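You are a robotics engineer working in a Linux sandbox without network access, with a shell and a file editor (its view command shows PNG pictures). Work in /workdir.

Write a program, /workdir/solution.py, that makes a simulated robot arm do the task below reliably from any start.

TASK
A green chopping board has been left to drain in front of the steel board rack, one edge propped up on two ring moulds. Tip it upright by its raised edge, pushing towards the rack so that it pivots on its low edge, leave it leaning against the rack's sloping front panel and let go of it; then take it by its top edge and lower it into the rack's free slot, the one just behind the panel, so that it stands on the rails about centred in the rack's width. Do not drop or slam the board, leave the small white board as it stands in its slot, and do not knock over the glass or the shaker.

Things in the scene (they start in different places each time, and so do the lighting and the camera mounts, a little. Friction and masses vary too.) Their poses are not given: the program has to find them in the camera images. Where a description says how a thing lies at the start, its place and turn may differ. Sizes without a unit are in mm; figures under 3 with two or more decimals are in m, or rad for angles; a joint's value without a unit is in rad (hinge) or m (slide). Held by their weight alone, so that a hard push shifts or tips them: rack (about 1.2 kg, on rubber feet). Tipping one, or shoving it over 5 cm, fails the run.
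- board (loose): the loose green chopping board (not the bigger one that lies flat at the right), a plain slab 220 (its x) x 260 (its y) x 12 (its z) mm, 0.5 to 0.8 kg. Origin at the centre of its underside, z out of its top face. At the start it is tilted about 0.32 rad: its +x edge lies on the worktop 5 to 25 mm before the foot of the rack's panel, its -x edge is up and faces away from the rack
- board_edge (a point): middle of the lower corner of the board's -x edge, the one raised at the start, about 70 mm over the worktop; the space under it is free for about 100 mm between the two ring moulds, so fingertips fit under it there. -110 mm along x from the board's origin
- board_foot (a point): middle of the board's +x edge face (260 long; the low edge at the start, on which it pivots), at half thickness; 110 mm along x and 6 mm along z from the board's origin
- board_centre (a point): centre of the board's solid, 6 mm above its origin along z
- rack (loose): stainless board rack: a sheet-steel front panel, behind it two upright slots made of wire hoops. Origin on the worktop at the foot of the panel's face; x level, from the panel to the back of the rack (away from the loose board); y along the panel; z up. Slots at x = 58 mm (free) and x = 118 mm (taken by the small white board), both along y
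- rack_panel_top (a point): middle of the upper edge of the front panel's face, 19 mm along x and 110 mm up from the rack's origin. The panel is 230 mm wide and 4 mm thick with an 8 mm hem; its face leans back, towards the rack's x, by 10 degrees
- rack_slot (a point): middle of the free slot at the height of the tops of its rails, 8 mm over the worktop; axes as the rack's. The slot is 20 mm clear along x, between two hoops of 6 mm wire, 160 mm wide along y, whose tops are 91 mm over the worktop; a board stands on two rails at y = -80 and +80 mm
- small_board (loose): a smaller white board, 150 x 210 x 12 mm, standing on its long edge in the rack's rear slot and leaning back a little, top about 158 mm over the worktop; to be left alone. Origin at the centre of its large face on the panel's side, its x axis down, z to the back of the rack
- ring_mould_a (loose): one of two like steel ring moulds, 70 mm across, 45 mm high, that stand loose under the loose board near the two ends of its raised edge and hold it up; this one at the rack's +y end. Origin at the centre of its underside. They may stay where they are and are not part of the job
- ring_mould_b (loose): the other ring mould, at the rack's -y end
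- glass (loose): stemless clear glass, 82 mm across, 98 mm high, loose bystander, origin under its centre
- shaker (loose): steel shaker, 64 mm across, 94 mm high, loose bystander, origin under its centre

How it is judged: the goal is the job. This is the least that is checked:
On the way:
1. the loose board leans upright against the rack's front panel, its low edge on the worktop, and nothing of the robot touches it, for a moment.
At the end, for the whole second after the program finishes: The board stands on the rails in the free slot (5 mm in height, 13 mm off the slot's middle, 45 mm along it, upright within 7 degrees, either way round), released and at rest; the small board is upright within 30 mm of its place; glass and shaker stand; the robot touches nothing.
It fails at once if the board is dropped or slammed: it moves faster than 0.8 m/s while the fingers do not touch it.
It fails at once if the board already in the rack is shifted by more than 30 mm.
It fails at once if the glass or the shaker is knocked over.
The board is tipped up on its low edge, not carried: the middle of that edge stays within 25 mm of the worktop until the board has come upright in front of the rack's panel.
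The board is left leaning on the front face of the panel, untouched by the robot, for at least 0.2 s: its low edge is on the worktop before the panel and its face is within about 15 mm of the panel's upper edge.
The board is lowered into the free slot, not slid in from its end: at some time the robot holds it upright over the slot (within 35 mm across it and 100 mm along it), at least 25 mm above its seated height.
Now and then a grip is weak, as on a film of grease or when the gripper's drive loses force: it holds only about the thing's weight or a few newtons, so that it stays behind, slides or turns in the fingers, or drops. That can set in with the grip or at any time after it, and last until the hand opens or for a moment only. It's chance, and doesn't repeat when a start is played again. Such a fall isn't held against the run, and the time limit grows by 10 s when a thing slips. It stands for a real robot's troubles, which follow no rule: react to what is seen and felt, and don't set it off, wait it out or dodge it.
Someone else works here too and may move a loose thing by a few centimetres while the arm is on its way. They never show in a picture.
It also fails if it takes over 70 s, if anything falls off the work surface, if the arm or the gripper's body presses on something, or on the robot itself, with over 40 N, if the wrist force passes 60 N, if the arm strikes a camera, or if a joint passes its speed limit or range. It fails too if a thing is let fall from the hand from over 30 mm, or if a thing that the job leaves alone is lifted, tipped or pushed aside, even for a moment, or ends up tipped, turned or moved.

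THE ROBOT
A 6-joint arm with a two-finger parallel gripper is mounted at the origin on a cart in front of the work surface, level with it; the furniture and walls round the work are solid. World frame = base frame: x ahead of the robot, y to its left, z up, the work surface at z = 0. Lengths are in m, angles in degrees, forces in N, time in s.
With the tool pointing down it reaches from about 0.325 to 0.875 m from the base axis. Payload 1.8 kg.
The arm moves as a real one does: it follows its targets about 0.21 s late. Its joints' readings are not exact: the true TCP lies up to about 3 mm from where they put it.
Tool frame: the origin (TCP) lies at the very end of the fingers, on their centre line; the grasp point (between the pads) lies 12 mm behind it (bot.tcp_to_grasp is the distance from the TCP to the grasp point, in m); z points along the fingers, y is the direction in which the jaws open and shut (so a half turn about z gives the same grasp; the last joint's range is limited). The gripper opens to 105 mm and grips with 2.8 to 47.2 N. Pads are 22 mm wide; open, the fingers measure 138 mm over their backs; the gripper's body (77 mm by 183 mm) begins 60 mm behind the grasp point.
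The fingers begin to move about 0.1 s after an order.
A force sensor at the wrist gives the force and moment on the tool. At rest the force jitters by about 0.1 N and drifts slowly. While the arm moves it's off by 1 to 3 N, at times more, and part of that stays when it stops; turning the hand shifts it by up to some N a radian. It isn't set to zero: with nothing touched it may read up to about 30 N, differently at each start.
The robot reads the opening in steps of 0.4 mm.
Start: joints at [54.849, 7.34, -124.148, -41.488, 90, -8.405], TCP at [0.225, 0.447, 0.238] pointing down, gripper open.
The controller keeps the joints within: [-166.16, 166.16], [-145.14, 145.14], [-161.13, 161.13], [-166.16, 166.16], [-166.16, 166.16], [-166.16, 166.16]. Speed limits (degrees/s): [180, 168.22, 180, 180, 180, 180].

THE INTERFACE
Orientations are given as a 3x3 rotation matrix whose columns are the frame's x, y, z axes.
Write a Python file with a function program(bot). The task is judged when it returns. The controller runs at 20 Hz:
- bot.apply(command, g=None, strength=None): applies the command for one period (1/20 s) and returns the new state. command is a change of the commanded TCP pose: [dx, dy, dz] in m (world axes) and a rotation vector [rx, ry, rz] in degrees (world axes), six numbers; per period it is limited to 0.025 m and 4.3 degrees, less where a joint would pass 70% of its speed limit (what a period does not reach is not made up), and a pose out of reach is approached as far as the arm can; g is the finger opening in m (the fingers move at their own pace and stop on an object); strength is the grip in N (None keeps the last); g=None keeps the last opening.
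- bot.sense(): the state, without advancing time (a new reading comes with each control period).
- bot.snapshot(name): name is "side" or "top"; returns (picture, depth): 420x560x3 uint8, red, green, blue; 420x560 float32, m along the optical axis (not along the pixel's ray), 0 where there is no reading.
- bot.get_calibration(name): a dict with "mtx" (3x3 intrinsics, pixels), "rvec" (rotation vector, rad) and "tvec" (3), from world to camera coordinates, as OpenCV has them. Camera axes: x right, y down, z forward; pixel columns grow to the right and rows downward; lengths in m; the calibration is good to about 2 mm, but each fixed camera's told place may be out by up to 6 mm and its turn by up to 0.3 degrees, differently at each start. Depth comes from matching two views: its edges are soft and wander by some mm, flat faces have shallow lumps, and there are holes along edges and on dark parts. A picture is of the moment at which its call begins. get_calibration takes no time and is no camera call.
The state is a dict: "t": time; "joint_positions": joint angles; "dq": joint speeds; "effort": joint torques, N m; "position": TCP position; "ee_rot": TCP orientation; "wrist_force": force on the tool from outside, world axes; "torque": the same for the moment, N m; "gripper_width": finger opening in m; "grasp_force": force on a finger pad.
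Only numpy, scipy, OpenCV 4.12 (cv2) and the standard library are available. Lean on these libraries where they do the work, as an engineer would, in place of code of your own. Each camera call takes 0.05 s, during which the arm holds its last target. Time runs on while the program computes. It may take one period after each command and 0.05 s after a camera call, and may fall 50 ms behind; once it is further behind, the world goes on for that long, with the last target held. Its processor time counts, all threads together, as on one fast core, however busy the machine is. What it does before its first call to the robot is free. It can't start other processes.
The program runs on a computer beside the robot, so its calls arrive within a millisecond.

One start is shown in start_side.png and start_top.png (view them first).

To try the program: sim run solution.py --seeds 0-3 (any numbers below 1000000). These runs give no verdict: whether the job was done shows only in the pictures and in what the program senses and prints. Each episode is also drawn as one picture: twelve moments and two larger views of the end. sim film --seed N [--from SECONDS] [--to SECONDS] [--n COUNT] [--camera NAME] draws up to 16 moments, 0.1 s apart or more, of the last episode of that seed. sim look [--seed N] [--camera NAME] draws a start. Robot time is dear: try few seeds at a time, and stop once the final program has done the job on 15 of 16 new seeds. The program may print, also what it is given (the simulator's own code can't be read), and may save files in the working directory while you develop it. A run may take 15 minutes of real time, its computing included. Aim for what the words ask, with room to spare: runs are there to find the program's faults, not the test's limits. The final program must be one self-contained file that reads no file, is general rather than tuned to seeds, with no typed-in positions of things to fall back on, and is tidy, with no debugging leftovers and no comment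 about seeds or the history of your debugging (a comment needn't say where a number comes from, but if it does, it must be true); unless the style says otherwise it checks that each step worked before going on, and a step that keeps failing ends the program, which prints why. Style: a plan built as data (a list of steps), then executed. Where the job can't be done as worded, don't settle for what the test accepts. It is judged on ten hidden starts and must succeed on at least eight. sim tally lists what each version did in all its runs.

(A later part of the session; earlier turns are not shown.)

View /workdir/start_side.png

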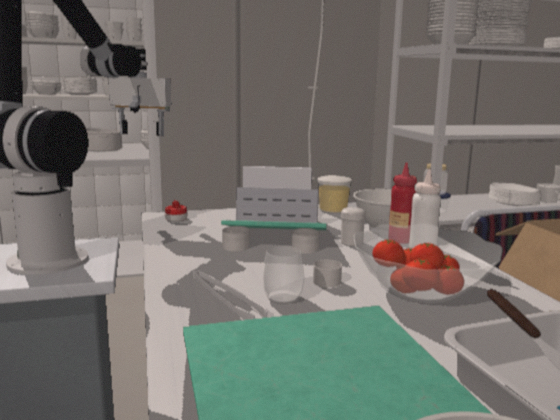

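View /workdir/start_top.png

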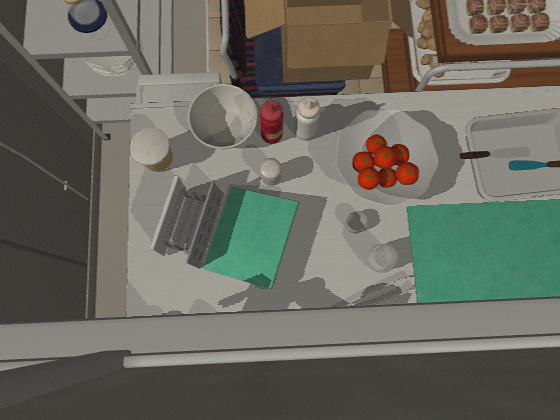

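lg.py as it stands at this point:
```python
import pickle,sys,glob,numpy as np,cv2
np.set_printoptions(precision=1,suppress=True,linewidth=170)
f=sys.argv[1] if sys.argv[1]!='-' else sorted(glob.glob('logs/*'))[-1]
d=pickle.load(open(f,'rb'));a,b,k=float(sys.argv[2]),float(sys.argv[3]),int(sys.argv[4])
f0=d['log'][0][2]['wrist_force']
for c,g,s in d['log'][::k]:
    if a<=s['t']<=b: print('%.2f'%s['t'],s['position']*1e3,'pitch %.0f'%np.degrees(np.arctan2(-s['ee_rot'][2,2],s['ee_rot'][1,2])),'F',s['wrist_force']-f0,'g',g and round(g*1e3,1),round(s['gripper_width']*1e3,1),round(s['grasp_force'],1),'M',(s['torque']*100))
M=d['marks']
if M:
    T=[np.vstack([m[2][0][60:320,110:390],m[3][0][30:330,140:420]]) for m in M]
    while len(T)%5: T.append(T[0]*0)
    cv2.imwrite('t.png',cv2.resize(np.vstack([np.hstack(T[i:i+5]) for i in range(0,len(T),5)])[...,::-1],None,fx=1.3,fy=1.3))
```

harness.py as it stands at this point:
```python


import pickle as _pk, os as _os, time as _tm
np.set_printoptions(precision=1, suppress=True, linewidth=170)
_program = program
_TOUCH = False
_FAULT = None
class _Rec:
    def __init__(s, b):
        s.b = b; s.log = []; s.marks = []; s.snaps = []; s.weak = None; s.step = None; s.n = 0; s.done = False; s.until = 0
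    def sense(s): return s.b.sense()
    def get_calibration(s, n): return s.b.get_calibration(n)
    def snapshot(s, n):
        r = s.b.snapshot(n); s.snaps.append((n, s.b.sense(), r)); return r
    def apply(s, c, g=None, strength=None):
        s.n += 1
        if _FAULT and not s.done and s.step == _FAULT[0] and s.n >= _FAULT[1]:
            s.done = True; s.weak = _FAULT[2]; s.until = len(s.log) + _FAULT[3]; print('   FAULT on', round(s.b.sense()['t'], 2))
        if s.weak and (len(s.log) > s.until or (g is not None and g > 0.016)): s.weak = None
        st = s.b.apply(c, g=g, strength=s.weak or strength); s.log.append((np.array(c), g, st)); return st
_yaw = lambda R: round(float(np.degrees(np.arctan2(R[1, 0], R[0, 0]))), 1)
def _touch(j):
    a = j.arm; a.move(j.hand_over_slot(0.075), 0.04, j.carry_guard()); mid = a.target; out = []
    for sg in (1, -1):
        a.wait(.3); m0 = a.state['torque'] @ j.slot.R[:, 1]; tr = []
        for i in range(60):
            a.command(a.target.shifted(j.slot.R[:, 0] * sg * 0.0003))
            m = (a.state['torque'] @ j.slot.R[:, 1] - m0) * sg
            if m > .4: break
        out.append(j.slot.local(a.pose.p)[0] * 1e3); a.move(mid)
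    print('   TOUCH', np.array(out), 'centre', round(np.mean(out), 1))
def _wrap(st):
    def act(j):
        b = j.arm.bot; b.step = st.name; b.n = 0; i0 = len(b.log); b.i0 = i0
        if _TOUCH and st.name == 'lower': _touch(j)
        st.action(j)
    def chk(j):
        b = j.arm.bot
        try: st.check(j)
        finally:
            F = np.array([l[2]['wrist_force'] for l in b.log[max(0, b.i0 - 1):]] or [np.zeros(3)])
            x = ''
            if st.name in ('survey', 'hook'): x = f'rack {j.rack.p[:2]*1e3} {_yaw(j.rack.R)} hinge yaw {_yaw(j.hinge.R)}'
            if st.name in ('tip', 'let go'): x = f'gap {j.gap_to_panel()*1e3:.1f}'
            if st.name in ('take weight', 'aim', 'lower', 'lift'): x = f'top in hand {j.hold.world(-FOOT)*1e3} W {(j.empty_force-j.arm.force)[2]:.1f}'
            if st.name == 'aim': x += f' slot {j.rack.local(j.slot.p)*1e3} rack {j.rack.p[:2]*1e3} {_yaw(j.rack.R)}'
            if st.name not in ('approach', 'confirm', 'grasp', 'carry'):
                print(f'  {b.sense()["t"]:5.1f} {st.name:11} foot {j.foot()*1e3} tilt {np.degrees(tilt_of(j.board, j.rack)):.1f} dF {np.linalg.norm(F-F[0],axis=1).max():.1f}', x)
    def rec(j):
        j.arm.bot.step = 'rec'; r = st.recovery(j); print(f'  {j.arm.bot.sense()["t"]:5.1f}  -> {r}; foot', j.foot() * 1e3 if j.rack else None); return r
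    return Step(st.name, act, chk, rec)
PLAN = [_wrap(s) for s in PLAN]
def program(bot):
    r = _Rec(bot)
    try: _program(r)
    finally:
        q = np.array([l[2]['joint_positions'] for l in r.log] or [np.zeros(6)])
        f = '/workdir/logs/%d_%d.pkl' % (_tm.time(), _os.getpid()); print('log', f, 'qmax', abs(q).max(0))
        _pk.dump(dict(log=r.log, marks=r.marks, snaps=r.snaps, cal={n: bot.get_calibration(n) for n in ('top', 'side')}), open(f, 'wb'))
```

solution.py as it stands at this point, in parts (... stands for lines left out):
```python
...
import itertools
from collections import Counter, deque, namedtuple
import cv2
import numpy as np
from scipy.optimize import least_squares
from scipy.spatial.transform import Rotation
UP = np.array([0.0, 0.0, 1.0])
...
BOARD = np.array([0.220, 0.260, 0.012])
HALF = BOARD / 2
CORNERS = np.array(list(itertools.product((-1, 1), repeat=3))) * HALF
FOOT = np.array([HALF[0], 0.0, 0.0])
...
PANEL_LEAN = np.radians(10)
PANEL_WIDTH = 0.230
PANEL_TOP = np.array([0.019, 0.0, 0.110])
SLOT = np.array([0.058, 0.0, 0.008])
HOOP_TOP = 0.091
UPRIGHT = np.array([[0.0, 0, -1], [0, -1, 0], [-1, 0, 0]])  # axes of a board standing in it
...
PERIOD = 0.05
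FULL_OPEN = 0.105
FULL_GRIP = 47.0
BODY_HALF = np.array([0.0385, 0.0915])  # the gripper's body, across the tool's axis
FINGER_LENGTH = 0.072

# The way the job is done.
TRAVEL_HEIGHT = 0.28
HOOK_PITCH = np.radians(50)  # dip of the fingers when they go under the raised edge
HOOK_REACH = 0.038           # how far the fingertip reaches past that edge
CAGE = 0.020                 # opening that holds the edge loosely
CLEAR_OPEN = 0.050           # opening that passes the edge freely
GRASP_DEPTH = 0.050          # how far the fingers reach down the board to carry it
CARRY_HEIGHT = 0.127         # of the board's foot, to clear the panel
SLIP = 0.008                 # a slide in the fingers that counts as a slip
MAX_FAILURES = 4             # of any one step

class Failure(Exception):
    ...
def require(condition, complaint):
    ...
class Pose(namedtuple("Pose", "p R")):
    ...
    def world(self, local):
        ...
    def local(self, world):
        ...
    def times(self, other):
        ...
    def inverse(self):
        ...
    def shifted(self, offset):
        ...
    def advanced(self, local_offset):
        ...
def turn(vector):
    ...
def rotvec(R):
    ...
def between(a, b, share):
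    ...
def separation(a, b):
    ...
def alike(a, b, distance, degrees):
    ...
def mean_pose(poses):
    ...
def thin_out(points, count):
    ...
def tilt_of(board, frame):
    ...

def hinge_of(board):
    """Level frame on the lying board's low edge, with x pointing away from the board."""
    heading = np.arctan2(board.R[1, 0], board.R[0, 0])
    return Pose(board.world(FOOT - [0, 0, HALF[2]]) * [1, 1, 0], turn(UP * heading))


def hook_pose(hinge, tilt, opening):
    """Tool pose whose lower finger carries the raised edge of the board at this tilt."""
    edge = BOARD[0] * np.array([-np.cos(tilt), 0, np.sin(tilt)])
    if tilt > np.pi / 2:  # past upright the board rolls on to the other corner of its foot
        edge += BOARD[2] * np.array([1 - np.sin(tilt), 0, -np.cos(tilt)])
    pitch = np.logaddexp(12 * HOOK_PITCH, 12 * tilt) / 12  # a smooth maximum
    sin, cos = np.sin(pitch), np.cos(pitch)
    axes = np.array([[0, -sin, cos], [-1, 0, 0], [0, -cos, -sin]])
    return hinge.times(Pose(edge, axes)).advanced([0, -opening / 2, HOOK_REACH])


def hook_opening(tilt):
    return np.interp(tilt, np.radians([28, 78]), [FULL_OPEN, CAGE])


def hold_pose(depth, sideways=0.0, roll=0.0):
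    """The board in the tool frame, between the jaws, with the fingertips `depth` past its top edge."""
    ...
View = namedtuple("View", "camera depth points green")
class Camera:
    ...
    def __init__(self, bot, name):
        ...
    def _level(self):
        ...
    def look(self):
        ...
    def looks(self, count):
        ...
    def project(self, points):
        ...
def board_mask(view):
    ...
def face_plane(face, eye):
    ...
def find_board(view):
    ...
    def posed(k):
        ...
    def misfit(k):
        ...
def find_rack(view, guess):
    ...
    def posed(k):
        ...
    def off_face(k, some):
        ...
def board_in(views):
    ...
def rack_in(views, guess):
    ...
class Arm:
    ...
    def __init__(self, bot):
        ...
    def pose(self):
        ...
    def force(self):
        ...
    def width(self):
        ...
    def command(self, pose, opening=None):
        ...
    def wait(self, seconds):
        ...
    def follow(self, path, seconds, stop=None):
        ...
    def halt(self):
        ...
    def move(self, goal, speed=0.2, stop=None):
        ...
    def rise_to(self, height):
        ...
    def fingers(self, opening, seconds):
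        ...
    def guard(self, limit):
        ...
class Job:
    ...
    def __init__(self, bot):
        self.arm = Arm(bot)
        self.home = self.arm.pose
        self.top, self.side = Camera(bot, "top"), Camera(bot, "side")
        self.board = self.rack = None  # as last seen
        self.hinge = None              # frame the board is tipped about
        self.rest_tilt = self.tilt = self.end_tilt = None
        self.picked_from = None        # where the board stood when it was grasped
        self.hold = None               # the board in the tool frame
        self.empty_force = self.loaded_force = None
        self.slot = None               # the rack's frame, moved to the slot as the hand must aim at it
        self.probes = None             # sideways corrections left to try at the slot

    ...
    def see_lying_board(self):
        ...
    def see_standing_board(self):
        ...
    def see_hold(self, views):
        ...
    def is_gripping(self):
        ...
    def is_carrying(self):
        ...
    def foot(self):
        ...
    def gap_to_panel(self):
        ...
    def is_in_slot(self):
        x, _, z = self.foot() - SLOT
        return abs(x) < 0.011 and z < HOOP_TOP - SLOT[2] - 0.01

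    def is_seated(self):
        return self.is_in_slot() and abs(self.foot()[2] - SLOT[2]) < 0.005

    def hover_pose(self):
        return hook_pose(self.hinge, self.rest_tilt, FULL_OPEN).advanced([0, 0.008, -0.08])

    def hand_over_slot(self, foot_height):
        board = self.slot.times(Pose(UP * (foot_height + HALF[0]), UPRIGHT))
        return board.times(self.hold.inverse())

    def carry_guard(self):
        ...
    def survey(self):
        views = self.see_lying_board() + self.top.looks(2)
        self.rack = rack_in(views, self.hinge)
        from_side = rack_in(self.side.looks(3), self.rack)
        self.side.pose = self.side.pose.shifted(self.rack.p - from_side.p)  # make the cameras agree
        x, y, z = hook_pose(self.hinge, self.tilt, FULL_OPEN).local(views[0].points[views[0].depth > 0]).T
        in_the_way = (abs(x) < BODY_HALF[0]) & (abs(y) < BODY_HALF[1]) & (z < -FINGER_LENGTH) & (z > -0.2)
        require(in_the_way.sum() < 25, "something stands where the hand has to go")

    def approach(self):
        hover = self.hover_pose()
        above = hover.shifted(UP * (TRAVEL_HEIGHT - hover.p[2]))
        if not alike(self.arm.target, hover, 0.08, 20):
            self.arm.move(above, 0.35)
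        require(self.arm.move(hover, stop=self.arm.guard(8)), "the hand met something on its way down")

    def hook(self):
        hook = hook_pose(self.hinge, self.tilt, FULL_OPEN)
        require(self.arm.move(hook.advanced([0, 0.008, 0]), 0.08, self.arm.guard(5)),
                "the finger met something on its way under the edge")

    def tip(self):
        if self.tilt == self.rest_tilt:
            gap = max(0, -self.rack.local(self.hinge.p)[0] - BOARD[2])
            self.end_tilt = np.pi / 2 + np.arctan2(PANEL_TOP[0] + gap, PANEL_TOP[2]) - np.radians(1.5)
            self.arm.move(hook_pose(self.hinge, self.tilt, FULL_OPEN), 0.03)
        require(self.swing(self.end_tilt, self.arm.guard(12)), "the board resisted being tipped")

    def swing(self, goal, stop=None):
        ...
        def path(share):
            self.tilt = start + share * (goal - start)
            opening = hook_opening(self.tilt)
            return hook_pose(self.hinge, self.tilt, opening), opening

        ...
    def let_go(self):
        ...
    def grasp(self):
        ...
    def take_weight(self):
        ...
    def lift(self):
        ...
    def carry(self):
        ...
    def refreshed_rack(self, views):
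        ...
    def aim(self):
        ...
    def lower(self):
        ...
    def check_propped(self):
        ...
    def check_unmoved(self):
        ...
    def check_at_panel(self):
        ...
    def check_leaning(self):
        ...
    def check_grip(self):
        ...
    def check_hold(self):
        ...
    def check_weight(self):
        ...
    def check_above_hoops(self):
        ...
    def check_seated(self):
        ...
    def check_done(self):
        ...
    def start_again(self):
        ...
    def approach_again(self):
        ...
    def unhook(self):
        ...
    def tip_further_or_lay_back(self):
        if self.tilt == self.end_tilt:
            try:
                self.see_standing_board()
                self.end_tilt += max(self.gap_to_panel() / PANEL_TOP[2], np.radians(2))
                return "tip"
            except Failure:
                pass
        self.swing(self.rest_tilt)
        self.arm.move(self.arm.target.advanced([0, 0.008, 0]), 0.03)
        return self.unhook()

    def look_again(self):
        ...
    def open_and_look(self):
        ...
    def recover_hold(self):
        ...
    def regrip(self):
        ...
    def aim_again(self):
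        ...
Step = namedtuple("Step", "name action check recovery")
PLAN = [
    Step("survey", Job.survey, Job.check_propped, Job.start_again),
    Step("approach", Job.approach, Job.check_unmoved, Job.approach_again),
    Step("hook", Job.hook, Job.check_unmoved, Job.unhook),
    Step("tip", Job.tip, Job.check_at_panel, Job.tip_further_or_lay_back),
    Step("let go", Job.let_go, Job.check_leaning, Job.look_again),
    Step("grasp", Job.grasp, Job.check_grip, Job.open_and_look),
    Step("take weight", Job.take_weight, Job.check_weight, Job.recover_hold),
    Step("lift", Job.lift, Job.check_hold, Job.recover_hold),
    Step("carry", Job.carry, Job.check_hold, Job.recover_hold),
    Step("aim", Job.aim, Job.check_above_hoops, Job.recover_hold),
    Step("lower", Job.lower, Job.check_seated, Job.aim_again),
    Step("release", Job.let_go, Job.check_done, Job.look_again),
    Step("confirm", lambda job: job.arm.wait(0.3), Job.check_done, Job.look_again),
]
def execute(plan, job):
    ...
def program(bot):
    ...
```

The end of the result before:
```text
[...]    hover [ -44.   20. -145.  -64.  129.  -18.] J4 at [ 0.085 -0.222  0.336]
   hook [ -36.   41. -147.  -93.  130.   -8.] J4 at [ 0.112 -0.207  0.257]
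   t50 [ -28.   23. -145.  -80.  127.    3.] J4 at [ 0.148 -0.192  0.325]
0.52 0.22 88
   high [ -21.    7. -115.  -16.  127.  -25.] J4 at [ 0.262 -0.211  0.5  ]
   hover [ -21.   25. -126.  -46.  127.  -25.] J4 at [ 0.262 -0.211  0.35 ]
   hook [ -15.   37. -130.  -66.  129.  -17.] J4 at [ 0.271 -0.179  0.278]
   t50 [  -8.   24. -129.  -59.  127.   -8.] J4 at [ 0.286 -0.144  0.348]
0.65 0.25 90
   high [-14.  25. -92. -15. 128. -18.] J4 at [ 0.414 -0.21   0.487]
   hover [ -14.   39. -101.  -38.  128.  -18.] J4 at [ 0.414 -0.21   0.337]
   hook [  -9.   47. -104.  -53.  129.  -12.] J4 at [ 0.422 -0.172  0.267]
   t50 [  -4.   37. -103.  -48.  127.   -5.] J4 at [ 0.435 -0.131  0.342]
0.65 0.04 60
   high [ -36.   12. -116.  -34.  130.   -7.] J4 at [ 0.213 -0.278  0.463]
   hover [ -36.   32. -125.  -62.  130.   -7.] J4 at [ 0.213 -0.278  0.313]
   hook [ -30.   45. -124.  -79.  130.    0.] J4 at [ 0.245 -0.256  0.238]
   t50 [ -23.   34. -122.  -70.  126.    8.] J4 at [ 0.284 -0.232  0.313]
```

```bash
cd /workdir; cat solution.py > probe2.py; cat >> probe2.py <<'E'

def program(bot):
    j=Job(bot); j.survey(); j.check_propped()
    v=j.top.look(); P=j.hinge.local(v.points[v.depth>0])+[.209,0,0]
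    m=(P[:,2]>.07)&(P[:,2]<.3)&(P[:,0]<-.015)&(abs(P[:,1])<.07)
    e=j.board.world(-FOOT)
    print('R hinge',(j.hinge.p[:2]*1e3).round(),'yaw %.0f'%np.degrees(np.arctan2(j.hinge.R[1,0],j.hinge.R[0,0])),'edge',(e*1e3).round(),'in rack',(j.rack.local(j.hinge.p)*1e3).round(),'dyaw %.1f'%np.degrees(separation(j.hinge,j.rack)[1]),'free',np.sort(-P[m,0])[5:6].round(3))
E
sim run probe2.py --seeds 100-123 | grep -E "R hinge|rror|Fail|upset"
```

```text
    R hinge [605. 131.] yaw 66 edge [521. -59.  73.] in rack [-12.   8.   0.] dyaw 1.3 free [0.118]
    R hinge [603. 114.] yaw 78 edge [559. -88.  74.] in rack [-13.  19.   0.] dyaw 1.6 free [0.186]
    R hinge [590.  29.] yaw 71 edge [ 523. -167.   74.] in rack [-11.  -1.   0.] dyaw 0.9 free [0.098]
    R hinge [572. 188.] yaw 86 edge [557. -18.  74.] in rack [-13. -15.   0.] dyaw 1.1 free [0.322]
    R hinge [593. 110.] yaw 66 edge [509. -80.  74.] in rack [-13.  10.   0.] dyaw 0.1 free [0.2]
    R hinge [604.  67.] yaw 76 edge [ 554. -135.   74.] in rack [-12. -11.   0.] dyaw 0.0 free [0.175]
    R hinge [626.  86.] yaw 74 edge [ 568. -113.   74.] in rack [-11. -18.   0.] dyaw 1.2 free [0.241]
    R hinge [581.  78.] yaw 84 edge [ 561. -129.   74.] in rack [-12. -14.   0.] dyaw 3.3 free [0.171]
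    R hinge [620.  92.] yaw 74 edge [ 563. -108.   73.] in rack [-12. -13.   0.] dyaw 1.6 free [0.153]
    R hinge [602.  93.] yaw 72 edge [ 537. -104.   74.] in rack [-13. -12.   0.] dyaw 0.2 free [0.202]
    R hinge [584. 120.] yaw 77 edge [538. -82.  73.] in rack [-12.  16.   0.] dyaw 1.7 free [0.186]
    R hinge [571.  70.] yaw 82 edge [ 542. -136.   74.] in rack [-11. -10.   0.] dyaw 1.8 free [0.151]
    R hinge [583. 145.] yaw 63 edge [487. -40.  73.] in rack [-12.  -1.   0.] dyaw 0.9 free [0.132]
    R hinge [594.  50.] yaw 77 edge [ 548. -153.   74.] in rack [-13.  18.   0.] dyaw 1.7 free [0.173]
    R hinge [555.  59.] yaw 81 edge [ 523. -146.   74.] in rack [-13.   7.   0.] dyaw 0.4 free [0.091]
    R hinge [553. 156.] yaw 84 edge [530. -49.  75.] in rack [-13. -15.   0.] dyaw 0.3 free [0.18]
    R hinge [580. 141.] yaw 88 edge [571. -66.  74.] in rack [-12.   5.   0.] dyaw 0.1 free [0.256]
    R hinge [581.  29.] yaw 72 edge [ 516. -168.   74.] in rack [-12.  -7.   0.] dyaw 0.3 free [0.149]
    R hinge [607.  36.] yaw 70 edge [ 538. -160.   74.] in rack [-14. -15.   0.] dyaw 1.3 free [0.081]
    R hinge [614.  63.] yaw 64 edge [ 524. -124.   74.] in rack [-13. -21.   0.] dyaw 2.5 free [0.202]
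    R hinge [611. 125.] yaw 79 edge [573. -78.  74.] in rack [-12.   2.   0.] dyaw 0.8 free [0.2]
    R hinge [567.  34.] yaw 77 edge [ 521. -169.   73.] in rack [-13.  10.   0.] dyaw 0.2 free [0.114]
    R hinge [573.  61.] yaw 67 edge [ 490. -129.   74.] in rack [-13.  -4.   0.] dyaw 1.8 free [0.122]
    R hinge [568.  66.] yaw 67 edge [ 488. -125.   74.] in rack [-12.  10.   0.] dyaw 0.0 free [0.14]
```

```bash
cd /workdir; python3 - <<'E'
s=open('solution.py').read()
def r(a,b):
    global s
    assert a in s,a
    s=s.replace(a,b)
r('''HOOK_PITCH = np.radians(50)  # dip of the fingers when they go under the raised edge
HOOK_REACH = 0.038           # how far the fingertip reaches past that edge
''','''HOOK_PITCHES = np.radians([50, 58, 66])  # dips of the fingers under the raised edge, best first
ELBOW_ROOM = 0.045           # clearance wanted round the gripper's body there
HOOK_REACH = 0.035           # how far the fingertip reaches past that edge
HOOK_PLAY = np.array([0, 0.008, 0])  # keeps the finger off the edge on its way in (tool frame)
''')
r('def hook_pose(hinge, tilt, opening):','def hook_pose(hinge, tilt, least_pitch, opening=FULL_OPEN):')
r('12 * HOOK_PITCH,','12 * least_pitch,')
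r('''def hook_opening(tilt):''','''def body_clearance(tool, points):
    """Distance from the points, a few strays aside, to the gripper's body and the way it came."""
    x, y, z = tool.local(points).T
    outside = np.maximum([abs(x) - BODY_HALF[0], abs(y) - BODY_HALF[1], z + FINGER_LENGTH], 0)
    return np.sort(np.linalg.norm(outside, axis=0))[10]


def hook_opening(tilt):''')
r('''        self.rest_tilt = self.tilt = self.end_tilt = None
''','''        self.rest_tilt = self.tilt = self.end_tilt = None
        self.pitch = None              # of the fingers as they go under the edge
''')
r('''    def hover_pose(self):
        return hook_pose(self.hinge, self.rest_tilt, FULL_OPEN).advanced([0, 0.008, -0.08])
''','''    def under_edge(self, pitch):
        return hook_pose(self.hinge, self.rest_tilt, pitch).advanced(HOOK_PLAY)
''')
i=s.index('        x, y, z = hook_pose(self.hinge');j=s.index('    def approach(self)')
s=s[:i]+'''        self.choose_pitch(views[0])

    def choose_pitch(self, view):
        """Hold the hand steeper when something stands near the raised edge."""
        points = view.points[view.depth > 0]
        x, _, z = self.hinge.local(points).T
        things = points[(x < -BOARD[0] - 0.01) & (z > 0.02) & (z < TRAVEL_HEIGHT)]
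        room = [min(body_clearance(self.under_edge(pitch), things), ELBOW_ROOM) for pitch in HOOK_PITCHES]
        require(max(room) > 0.003, "something stands where the hand has to go")
        self.pitch = HOOK_PITCHES[np.argmax(room)]

'''+s[j:]
r('hover = self.hover_pose()','hover = self.under_edge(self.pitch).advanced([0, 0, -0.08])')
r('''        hook = hook_pose(self.hinge, self.tilt, FULL_OPEN)
        require(self.arm.move(hook.advanced([0, 0.008, 0]), 0.08,''','''        require(self.arm.move(self.under_edge(self.pitch), 0.08,''')
r('hook_pose(self.hinge, self.tilt, FULL_OPEN), 0.03','hook_pose(self.hinge, self.tilt, self.pitch), 0.03')
r('hook_pose(self.hinge, self.tilt, opening), opening','hook_pose(self.hinge, self.tilt, self.pitch, opening), opening')
r('self.arm.target.advanced([0, 0.008, 0]), 0.03','self.under_edge(self.pitch), 0.03')
r('ELBOW_ROOM = 0.045  ','BODY_ROOM = 0.045   ');s=s.replace('ELBOW_ROOM','BODY_ROOM')
open('solution.py','w').write(s)
h=open('harness.py').read()
h=h.replace("hinge yaw {_yaw(j.hinge.R)}'","hinge yaw {_yaw(j.hinge.R)} pitch {np.degrees(j.pitch):.0f}'")
h+='''
_bc = body_clearance
def body_clearance(t, p):
    c = _bc(t, p); print('   room %.0f' % (c * 1e3), end=''); return c
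'''
open('harness.py','w').write(h)
E
cat > mk <<'E'
#!/bin/bash
cat solution.py harness.py > ${2:-dev.py}; echo "$1" >> ${2:-dev.py}
E
chmod +x mk; ./mk ""; sim run dev.py --seeds 118,114,102,100
```

```text
seed 118: stopped at 41.85 s: the program stopped with an error, or used up its computing time (41.85 s, 0.15 s of it while the program computed)
  peaks (forces smoothed over 0.04 s; joint_speed as a share of its limit): {'wrist_N': 8.59, 'joint_speed': 0.3}; upsets: ['glass was moved 15 mm at 4.6 s']
  printed:
    Traceback (most recent call last):
      File "/workdir/dev.py", line 797, in program
        _pk.dump(dict(log=r.log, marks=r.marks, snaps=r.snaps, cal={n: bot.get_calibration(n) for n in ('top', 'side')}), open(f, 'wb'))
        ~~~~~~~~^^^^^^^^^^^^^^^^^^^^^^^^^^^^^^^^^^^^^^^^^^^^^^^^^^^^^^^^^^^^^^^^^^^^^^^^^^^^^^^^^^^^^^^^^^^^^^^^^^^^^^^^^^^^^^^^^^^^^^^^
    OSError: [Errno 27] File too large
       room 11   room 19   room 25    0.5 survey      foot [-12.  -14.5   6. ] tilt 17.9 dF 0.0 rack [598.5  54.1] 69.1 hinge yaw 70.4 pitch 66
        7.5 hook        foot [-11.8 -14.8   5.1] tilt 18.4 dF 1.5 rack [598.3  54.1] 68.8 hinge yaw 70.4 pitch 66
       14.2 tip         foot [ -6.5 -15.5   0.1] tilt 100.3 dF 4.2 gap -0.6
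       16.9 let go      foot [ -6.6 -15.5   0.2] tilt 100.3 dF 2.8 gap -0.6
       21.3 take weight foot [ -7.7 -15.   -0.1] tilt 100.8 dF 7.9 top in hand [ -0.5   0.  -38.3] W 4.4
    Step 'take weight' failed: the board slid in the fingers. Recovering.
       24.5  -> grasp; foot [ -8.5 -14.5   0.1]
       28.9 take weight foot [ -7.3 -13.3   8.5] tilt 101.4 dF 14.3 top in hand [ -0.5   0.  -48.8] W 8.1
       30.6 lift        foot [ -6.7 -15.9 127.8] tilt 101.4 dF 3.3 top in hand [  0.1   0.  -48.4] W 7.9
       32.0 aim         foot [ 62.3  -1.6 127.8] tilt 90.3 dF 0.0 top in hand [ -0.9   0.  -47.9] W 7.8 slot [53. -0.  0.] rack [597.9  54.1] 68.5
       38.8 lower       foot [56.8 -1.3  7.8] tilt 90.6 dF 11.5 top in hand [  0.4   0.  -48.5] W -2.1
       41.5 release     foot [55.3 -0.2  7.9] tilt 91.1 dF 7.0 
    The board stands in the slot.
    log /workdir/logs/1799221998_1466.pkl qmax [ 54.8  41.3 138.1  70.1 113.9  26.4]
seed 114: ran (35.33 s, 0.17 s of it while the program computed)
  peaks (forces smoothed over 0.04 s; joint_speed as a share of its limit): {'wrist_N': 9.49, 'joint_speed': 0.31}
  printed:
       room 18   room 27   room 35    0.5 survey      foot [-10.8   7.4   5.1] tilt 18.1 dF 0.0 rack [564.   70.2] 81.4 hinge yaw 81.1 pitch 66
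        7.3 hook        foot [-11.7   7.8   5.2] tilt 18.1 dF 1.2 rack [564.2  70.8] 81.8 hinge yaw 81.4 pitch 66
       14.1 tip         foot [-6.1  5.4 -0.4] tilt 99.9 dF 3.4 gap -0.2
       16.7 let go      foot [-6.4  5.7 -0.3] tilt 100.2 dF 1.9 gap -0.4
       21.1 take weight foot [-7.2  7.1 10.8] tilt 99.7 dF 6.2 top in hand [ -0.    0.  -49.3] W 5.4
       22.7 lift        foot [ -7.4   6.2 127.5] tilt 100.0 dF 2.0 top in hand [  0.    0.  -48.5] W 5.7
       24.1 aim         foot [ 59.4   0.4 128.7] tilt 89.7 dF 0.0 top in hand [  0.4   0.  -48.9] W 6.0 slot [57. -0.  0.] rack [564.   70.4] 81.2
       30.8 lower       foot [57.4 -1.3  7.3] tilt 90.0 dF 14.3 top in hand [  0.2   0.  -49.3] W -5.8
       33.5 release     foot [55.8 -0.9  7.5] tilt 90.8 dF 10.6 
    The board stands in the slot.
    log /workdir/logs/1799221978_1468.pkl qmax [ 54.9  38.2 137.5  64.7 113.3  25.8]
seed 102: ran (35.46 s, 0.31 s of it while the program computed)
  peaks (forces smoothed over 0.04 s; joint_speed as a share of its limit): {'wrist_N': 8.1, 'joint_speed': 0.31}; upsets: ['glass was moved 26 mm at 4.6 s']
  printed:
       room 22   room 31   room 39    0.5 survey      foot [-9.5 -0.5  5.3] tilt 18.1 dF 0.0 rack [593.7  39.8] 70.1 hinge yaw 71.0 pitch 66
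        7.5 hook        foot [-9.3 -1.4  5.2] tilt 18.2 dF 1.5 rack [592.9  40.1] 70.0 hinge yaw 71.0 pitch 66
       14.2 tip         foot [-5.9 -1.4 -0.1] tilt 99.8 dF 5.8 gap -0.2
       16.9 let go      foot [-5.8 -1.5  0.1] tilt 99.8 dF 1.7 gap -0.3
       21.2 take weight foot [-3.5 -2.9  9.4] tilt 99.1 dF 10.3 top in hand [  0.7   0.  -48.5] W 7.6
       22.9 lift        foot [ -4.9  -5.4 128.3] tilt 99.8 dF 2.1 top in hand [  0.3   0.  -47.7] W 7.7
       24.3 aim         foot [ 61.1  -2.8 130.2] tilt 90.0 dF 0.0 top in hand [  0.5   0.  -48.1] W 7.6 slot [55.2  0.   0. ] rack [593.8  39.6] 70.3
       31.0 lower       foot [62.6 -1.8  6.6] tilt 88.4 dF 10.2 top in hand [ -0.1   0.  -47.2] W -1.3
       33.6 release     foot [60.3 -2.   6.9] tilt 89.2 dF 4.6 
    The board stands in the slot.
    log /workdir/logs/1799221976_1469.pkl qmax [ 54.9  40.2 138.9  70.1 113.9  23. ]
seed 100: ran (35.54 s, 0.24 s of it while the program computed)
  peaks (forces smoothed over 0.04 s; joint_speed as a share of its limit): {'wrist_N': 6.4, 'joint_speed': 0.27}
  printed:
       room 30   room 32   room 38    0.5 survey      foot [-9.9  8.   6.3] tilt 17.5 dF 0.0 rack [617.3 138.2] 64.9 hinge yaw 66.3 pitch 66
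        7.3 hook        foot [-9.5  7.4  6.4] tilt 17.6 dF 1.1 rack [616.3 138. ] 64.8 hinge yaw 66.3 pitch 66
       13.9 tip         foot [-8.   6.9 -1. ] tilt 100.5 dF 3.6 gap 0.3
       16.6 let go      foot [-7.7  7.  -1.2] tilt 100.2 dF 1.3 gap 0.5
       20.9 take weight foot [-10.6   8.1  10.2] tilt 99.6 dF 6.6 top in hand [ -0.1   0.  -49.3] W 5.7
       22.6 lift        foot [ -8.9   8.7 127.9] tilt 99.3 dF 1.4 top in hand [  1.5   0.  -48.6] W 5.8
       24.0 aim         foot [ 58.6  -2.3 129.8] tilt 89.1 dF 0.0 top in hand [  1.5   0.  -49.2] W 5.8 slot [59.6  0.   0. ] rack [617.1 138.2] 64.6
       31.0 lower       foot [62.1  1.4  7.3] tilt 88.7 dF 9.5 top in hand [  0.1   0.  -51.2] W -2.9
       33.7 release     foot [60.   1.4  7. ] tilt 90.1 dF 4.9 
    The board stands in the slot.
    log /workdir/logs/1799221986_1470.pkl qmax [ 54.8  43.5 137.3  86.3 114.   37. ]
seed 100 drawn, picture: /workdir/pics/film_39_100.png
seed 102 drawn, picture: /workdir/pics/film_39_102.png
seed 114 drawn, picture: /workdir/pics/film_39_114.png
seed 118 drawn, picture: /workdir/pics/film_39_118.png
4 run
```

```bash
cd /workdir; sed -i "s/s.snaps.append((n, s.b.sense(), r)); //" harness.py; rm logs/*1466*; sim film --seed 118 --from 4 --to 9 --n 6 --camera top;  sim film --seed 118 --from 19 --to 29 --n 12 --camera side; python3 lg.py logs/*1469.pkl 19 22 2;  python3 lg.py logs/*1468.pkl 24 32 3
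```

```text
picture: /workdir/pics/part_0_118.png
picture: /workdir/pics/part_1_118.png
19.00 [601.4  60.4 169.7] pitch 99 F [0.1 0.2 0. ] g None 50.2 0.0 M [ 8.6 -5.4 -0.8]
19.10 [601.5  60.3 169.5] pitch 99 F [0.3 0.4 0. ] g None 50.2 0.0 M [ 9.8 -4.  -0.4]
19.20 [601.6  60.2 169.5] pitch 99 F [0.3 0.3 0. ] g None 50.2 0.0 M [ 9.9 -6.  -2.7]
19.30 [601.6  60.2 169.4] pitch 99 F [0.2 0.3 0.2] g 48.0 50.2 0.0 M [ 8.1 -6.1 -2.3]
19.40 [601.5  60.2 169.1] pitch 99 F [ 0.2  0.2 -0. ] g 42.3 48.6 0.0 M [ 6.1 -6.2 -1.8]
19.50 [601.5  60.2 169. ] pitch 99 F [0.3 0.4 0.1] g 34.3 44.1 0.0 M [ 7.5 -6.7 -2.7]
19.60 [601.5  60.2 169. ] pitch 99 F [0.3 0.4 0.1] g 25.1 36.9 0.0 M [ 8.  -6.2 -2.1]
19.70 [601.5  60.2 168.9] pitch 99 F [0.3 0.4 0.1] g 15.9 28.1 0.0 M [ 8.8 -7.1 -1.8]
19.80 [601.5  60.2 168.9] pitch 99 F [ 0.3  0.3 -0. ] g 7.8 18.6 0.0 M [ 9.  -3.6 -2. ]
19.90 [601.4  59.9 168.9] pitch 99 F [-0.6 -0.   0.9] g 2.2 11.8 47.0 M [-33.7  31.   13.2]
20.00 [601.4  59.9 168.9] pitch 99 F [-0.6 -0.3  1.5] g 0.0 11.8 47.0 M [-37.7  32.4  12.3]
20.10 [601.4  59.9 168.9] pitch 99 F [-0.3 -0.6  1.3] g 0.0 11.8 47.0 M [-36.7  24.2  20.2]
20.20 [601.4  59.9 168.9] pitch 99 F [-0.4 -0.6  1.3] g 0.0 11.8 47.0 M [-37.8  22.6  20.5]
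20.30 [601.4  59.8 168.9] pitch 99 F [-0.4 -0.6  1.2] g 0.0 11.8 47.0 M [-37.7  23.4  20.6]
20.40 [601.4  59.9 168.9] pitch 99 F [-0.3 -0.7  1.3] g 0.0 11.8 47.0 M [-38.1  22.4  20.9]
20.50 [601.4  59.9 168.9] pitch 99 F [-0.4 -0.6  1.1] g None 11.8 47.0 M [-36.8  23.   21.2]
20.60 [601.4  59.9 168.9] pitch 99 F [-0.3 -0.6  1.2] g None 11.8 47.0 M [-37.   23.1  20.8]
20.70 [601.4  59.9 168.9] pitch 99 F [ 0.6 -1.3  2.1] g None 11.8 47.0 M [-56.    6.5  23.3]
20.80 [599.6  60.  169. ] pitch 99 F [ 3.  -2.2 -1.5] g None 11.8 47.0 M [-32.9 -64.9  20.8]
20.90 [596.4  60.4 170.1] pitch 99 F [-1.   0.1 -8.9] g None 11.8 47.0 M [35.2 -6.8 -2.8]
21.00 [598.3  60.5 174.8] pitch 99 F [ 0.  -0.7 -7.5] g None 11.8 47.0 M [ 22.3 -13.    2.7]
21.10 [599.9  60.5 178.1] pitch 99 F [ 0.2 -0.2 -7.3] g None 11.8 47.0 M [11.5 -6.6  7.5]
21.20 [600.3  60.5 179.1] pitch 99 F [-0.2 -0.5 -7.7] g None 11.8 47.0 M [9.5 0.3 7.5]
21.35 [600.7  60.5 179.8] pitch 99 F [-0.6 -0.4 -8. ] g None 11.8 47.0 M [7.9 5.2 8.9]
21.45 [600.9  60.5 180.6] pitch 99 F [-0.4 -0.3 -8.1] g None 11.8 47.0 M [12.1 -7.6  6.4]
21.55 [600.9  60.6 183.6] pitch 99 F [ 0.4  0.4 -8.2] g None 11.8 47.0 M [ 24.7 -16.7   3.6]
21.65 [601.2  60.5 190.2] pitch 99 F [ 0.6  0.8 -8. ] g None 11.8 47.0 M [ 44.4 -16.9  -2.1]
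21.75 [601.4  60.4 200.2] pitch 99 F [-0.1  0.1 -8.7] g None 11.8 47.0 M [ 41.  -16.7   0.6]
21.85 [601.7  60.4 212.4] pitch 99 F [ 0.1  0.6 -7.8] g None 11.8 47.0 M [ 38.9 -16.7  -1.3]
21.95 [601.7  60.4 225.9] pitch 99 F [ 0.3  0.4 -7. ] g None 11.8 47.0 M [ 36.7 -19.   -2.1]
24.19 [572.8 128.2 299.4] pitch 90 F [-1.  -0.9 -5.4] g None 11.8 46.9 M [1.8 4.7 1.7]
24.34 [573.6 128.3 299.6] pitch 90 F [-1.1 -1.  -5.5] g None 11.8 46.9 M [2.5 6.5 0.2]
24.49 [576.3 128.5 299.4] pitch 90 F [-0.6 -0.2 -4.4] g None 11.8 46.9 M [ 0.7 -5.5  0.6]
24.64 [574.7 128.4 290.8] pitch 90 F [-1.1 -1.  -5.2] g None 11.8 46.9 M [1.  7.3 0.5]
24.79 [573.5 127.9 282.4] pitch 90 F [-0.7 -1.6 -5.7] g None 11.8 46.9 M [-1.9  4.   1.6]
24.94 [573.2 127.1 277.2] pitch 90 F [-1.2 -0.6 -5.6] g None 11.8 46.9 M [1.6 5.  2.9]
25.09 [573.1 127.1 275.6] pitch 90 F [-0.9 -0.9 -5.4] g None 11.8 46.9 M [ 0.9  4.7 -0.3]
25.24 [573.1 127.1 275.4] pitch 90 F [-0.9 -0.8 -5.1] g None 11.8 46.9 M [0.3 4.9 0.4]
25.39 [573.  127.1 275.3] pitch 90 F [-0.8 -1.  -5.3] g None 11.8 46.9 M [2.4 4.8 1.3]
25.54 [573.  127.1 275. ] pitch 90 F [-0.7 -0.9 -5.4] g None 11.8 46.9 M [0.6 3.6 1.1]
25.69 [572.9 127.1 272.8] pitch 90 F [-0.6 -0.6 -5.3] g None 11.8 46.9 M [-0.6  6.1  1. ]
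25.84 [572.9 127.1 270.3] pitch 90 F [-1.  -0.8 -5.2] g None 11.8 46.9 M [1.2 5.4 1.9]
25.99 [572.9 127.1 267.2] pitch 90 F [-0.9 -1.2 -5.1] g None 11.8 46.9 M [2.7 4.4 0.5]
26.14 [572.9 127.1 263.6] pitch 90 F [-0.8 -1.2 -5.6] g None 11.8 46.9 M [0.8 3.4 1.9]
26.29 [572.9 127.1 260. ] pitch 90 F [-0.8 -1.  -5.7] g None 11.8 46.9 M [1.7 3.1 0.4]
26.44 [572.9 127.1 256.6] pitch 90 F [-1.1 -0.9 -5.2] g None 11.8 46.9 M [3.5 4.5 0. ]
26.59 [572.9 127.1 253.9] pitch 90 F [-1.  -0.8 -5.3] g None 11.8 46.9 M [1.  4.  0.9]
26.74 [572.9 127.1 252. ] pitch 90 F [-0.8 -1.1 -5.5] g None 11.8 46.9 M [1.3 3.3 0.5]
26.89 [572.9 127.1 251.2] pitch 90 F [-0.9 -0.9 -5.3] g None 11.8 46.9 M [0.2 4.4 1. ]
27.04 [572.9 127.1 251.2] pitch 90 F [-1.  -0.9 -5.2] g None 11.8 46.9 M [0.3 3.6 0.8]
27.19 [573.  126.9 251.1] pitch 90 F [-1.  -0.9 -5.5] g None 11.8 46.9 M [2.9 5.9 0.3]
27.34 [573.1 126.9 250.4] pitch 90 F [-0.7 -0.9 -5.4] g None 11.8 46.9 M [ 1.2  4.2 -0.2]
27.49 [573.1 126.9 246.2] pitch 90 F [-0.9 -0.4 -5.7] g None 11.8 46.9 M [ 1.4  4.4 -0.3]
27.64 [573.  126.9 238.2] pitch 90 F [-0.9 -0.4 -4.7] g None 11.8 46.9 M [ 1.5  4.5 -0.2]
27.79 [573.  126.9 227.8] pitch 90 F [-0.8 -0.8 -5.3] g None 11.8 46.9 M [1.5 5.1 2.2]
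27.94 [573.  126.9 216.5] pitch 90 F [-0.9 -0.9 -5.8] g None 11.8 46.9 M [-1.5  4.8 -0. ]
28.09 [572.9 126.9 205.4] pitch 90 F [-1.1 -1.1 -5.8] g None 11.8 46.9 M [2.3 5.8 3.7]
28.24 [572.9 126.9 195.9] pitch 90 F [-0.7 -0.7 -5.5] g None 11.8 46.9 M [ 1.4  4.8 -0.8]
28.39 [572.8 126.9 189.3] pitch 90 F [-0.5 -1.3 -5.9] g None 11.8 46.9 M [1.7 2.9 0.7]
28.54 [572.9 126.9 186.6] pitch 90 F [-0.8 -1.2 -5.3] g None 11.8 46.9 M [0.8 5.1 1.9]
28.69 [573.1 126.9 186.6] pitch 90 F [-0.8 -0.9 -5.1] g None 11.8 46.9 M [2.3 5.7 0.5]
28.84 [573.  126.9 186.4] pitch 90 F [-0.8 -0.9 -5.3] g None 11.8 46.9 M [-0.2  5.2  1.6]
28.99 [573.  126.9 186.1] pitch 90 F [-0.9 -0.8 -5.2] g None 11.8 46.9 M [ 2.   5.3 -0.3]
29.14 [573.  126.9 185.7] pitch 90 F [-1.2 -0.9 -5. ] g None 11.8 46.9 M [1.3 4.5 1.5]
29.29 [572.9 126.9 185.1] pitch 90 F [-1.1 -1.  -5.2] g None 11.8 46.9 M [2.  5.9 3. ]
29.44 [572.9 126.9 184.2] pitch 90 F [-1.  -0.9 -5.4] g None 11.8 46.9 M [1.1 5.9 0.2]
29.59 [572.9 126.9 183.1] pitch 90 F [-0.7 -1.1 -5.4] g None 11.8 46.9 M [1.7 6.1 0.7]
29.74 [572.9 126.9 181.9] pitch 90 F [-1.  -0.8 -5.3] g None 11.8 46.9 M [0.5 3.1 3.4]
29.89 [572.9 126.9 180.7] pitch 90 F [-1.  -0.9 -5.4] g None 11.8 46.9 M [2.4 4.2 0.1]
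30.04 [572.9 126.9 179.4] pitch 90 F [-1.1 -0.8 -5.3] g None 11.8 46.9 M [0.7 4.4 1.5]
30.19 [572.9 126.9 178.1] pitch 90 F [-1.  -1.1 -5.3] g None 11.8 46.9 M [1.6 4.6 0.6]
30.34 [573.5 127.1 177.9] pitch 90 F [-7.4 -0.7  5.5] g None 11.8 46.9 M [ -1.7 152.8  -1.9]
30.49 [573.6 127.1 177.9] pitch 90 F [-8.2 -1.   6.1] g None 11.8 46.9 M [ -3.  176.   -3.7]
30.64 [573.6 127.1 177.9] pitch 90 F [-8.  -0.9  6. ] g None 11.8 46.9 M [ -1.5 175.   -4.6]
30.89 [573.6 127.1 177.9] pitch 90 F [-8.1 -0.8  6.1] g 12.2 11.8 46.9 M [ -0.4 175.1  -3.7]
31.04 [573.6 127.1 177.9] pitch 90 F [-1.4 -0.7 -0.4] g 17.8 12.9 0.0 M [5.5 5.3 3.2]
31.19 [573.7 127.1 177.9] pitch 90 F [-1.1 -1.1 -0. ] g 27.3 19.0 0.0 M [-0.4  1.7  2.9]
31.34 [573.7 127.1 177.9] pitch 90 F [-1.  -1.1 -0.1] g 37.9 28.9 0.0 M [1.8 2.5 2.3]
31.49 [573.5 128.  177.9] pitch 90 F [-1.2 -1.2 -0.4] g 46.5 39.1 0.0 M [2.  1.5 0.6]
31.64 [573.4 128.1 177.9] pitch 90 F [-1.1 -1.1 -0.2] g 50.0 47.1 0.0 M [1.2 1.9 3.8]
31.79 [573.4 128.  177.9] pitch 90 F [-1.  -1.1 -0.1] g 50.0 49.8 0.0 M [1.6 1.8 2. ]
31.94 [573.4 128.  177.9] pitch 90 F [-0.9 -1.  -0.1] g 50.0 50.2 0.0 M [0.8 1.7 2. ]
```

View /workdir/pics/part_0_118.png

View /workdir/pics/film_39_118.png

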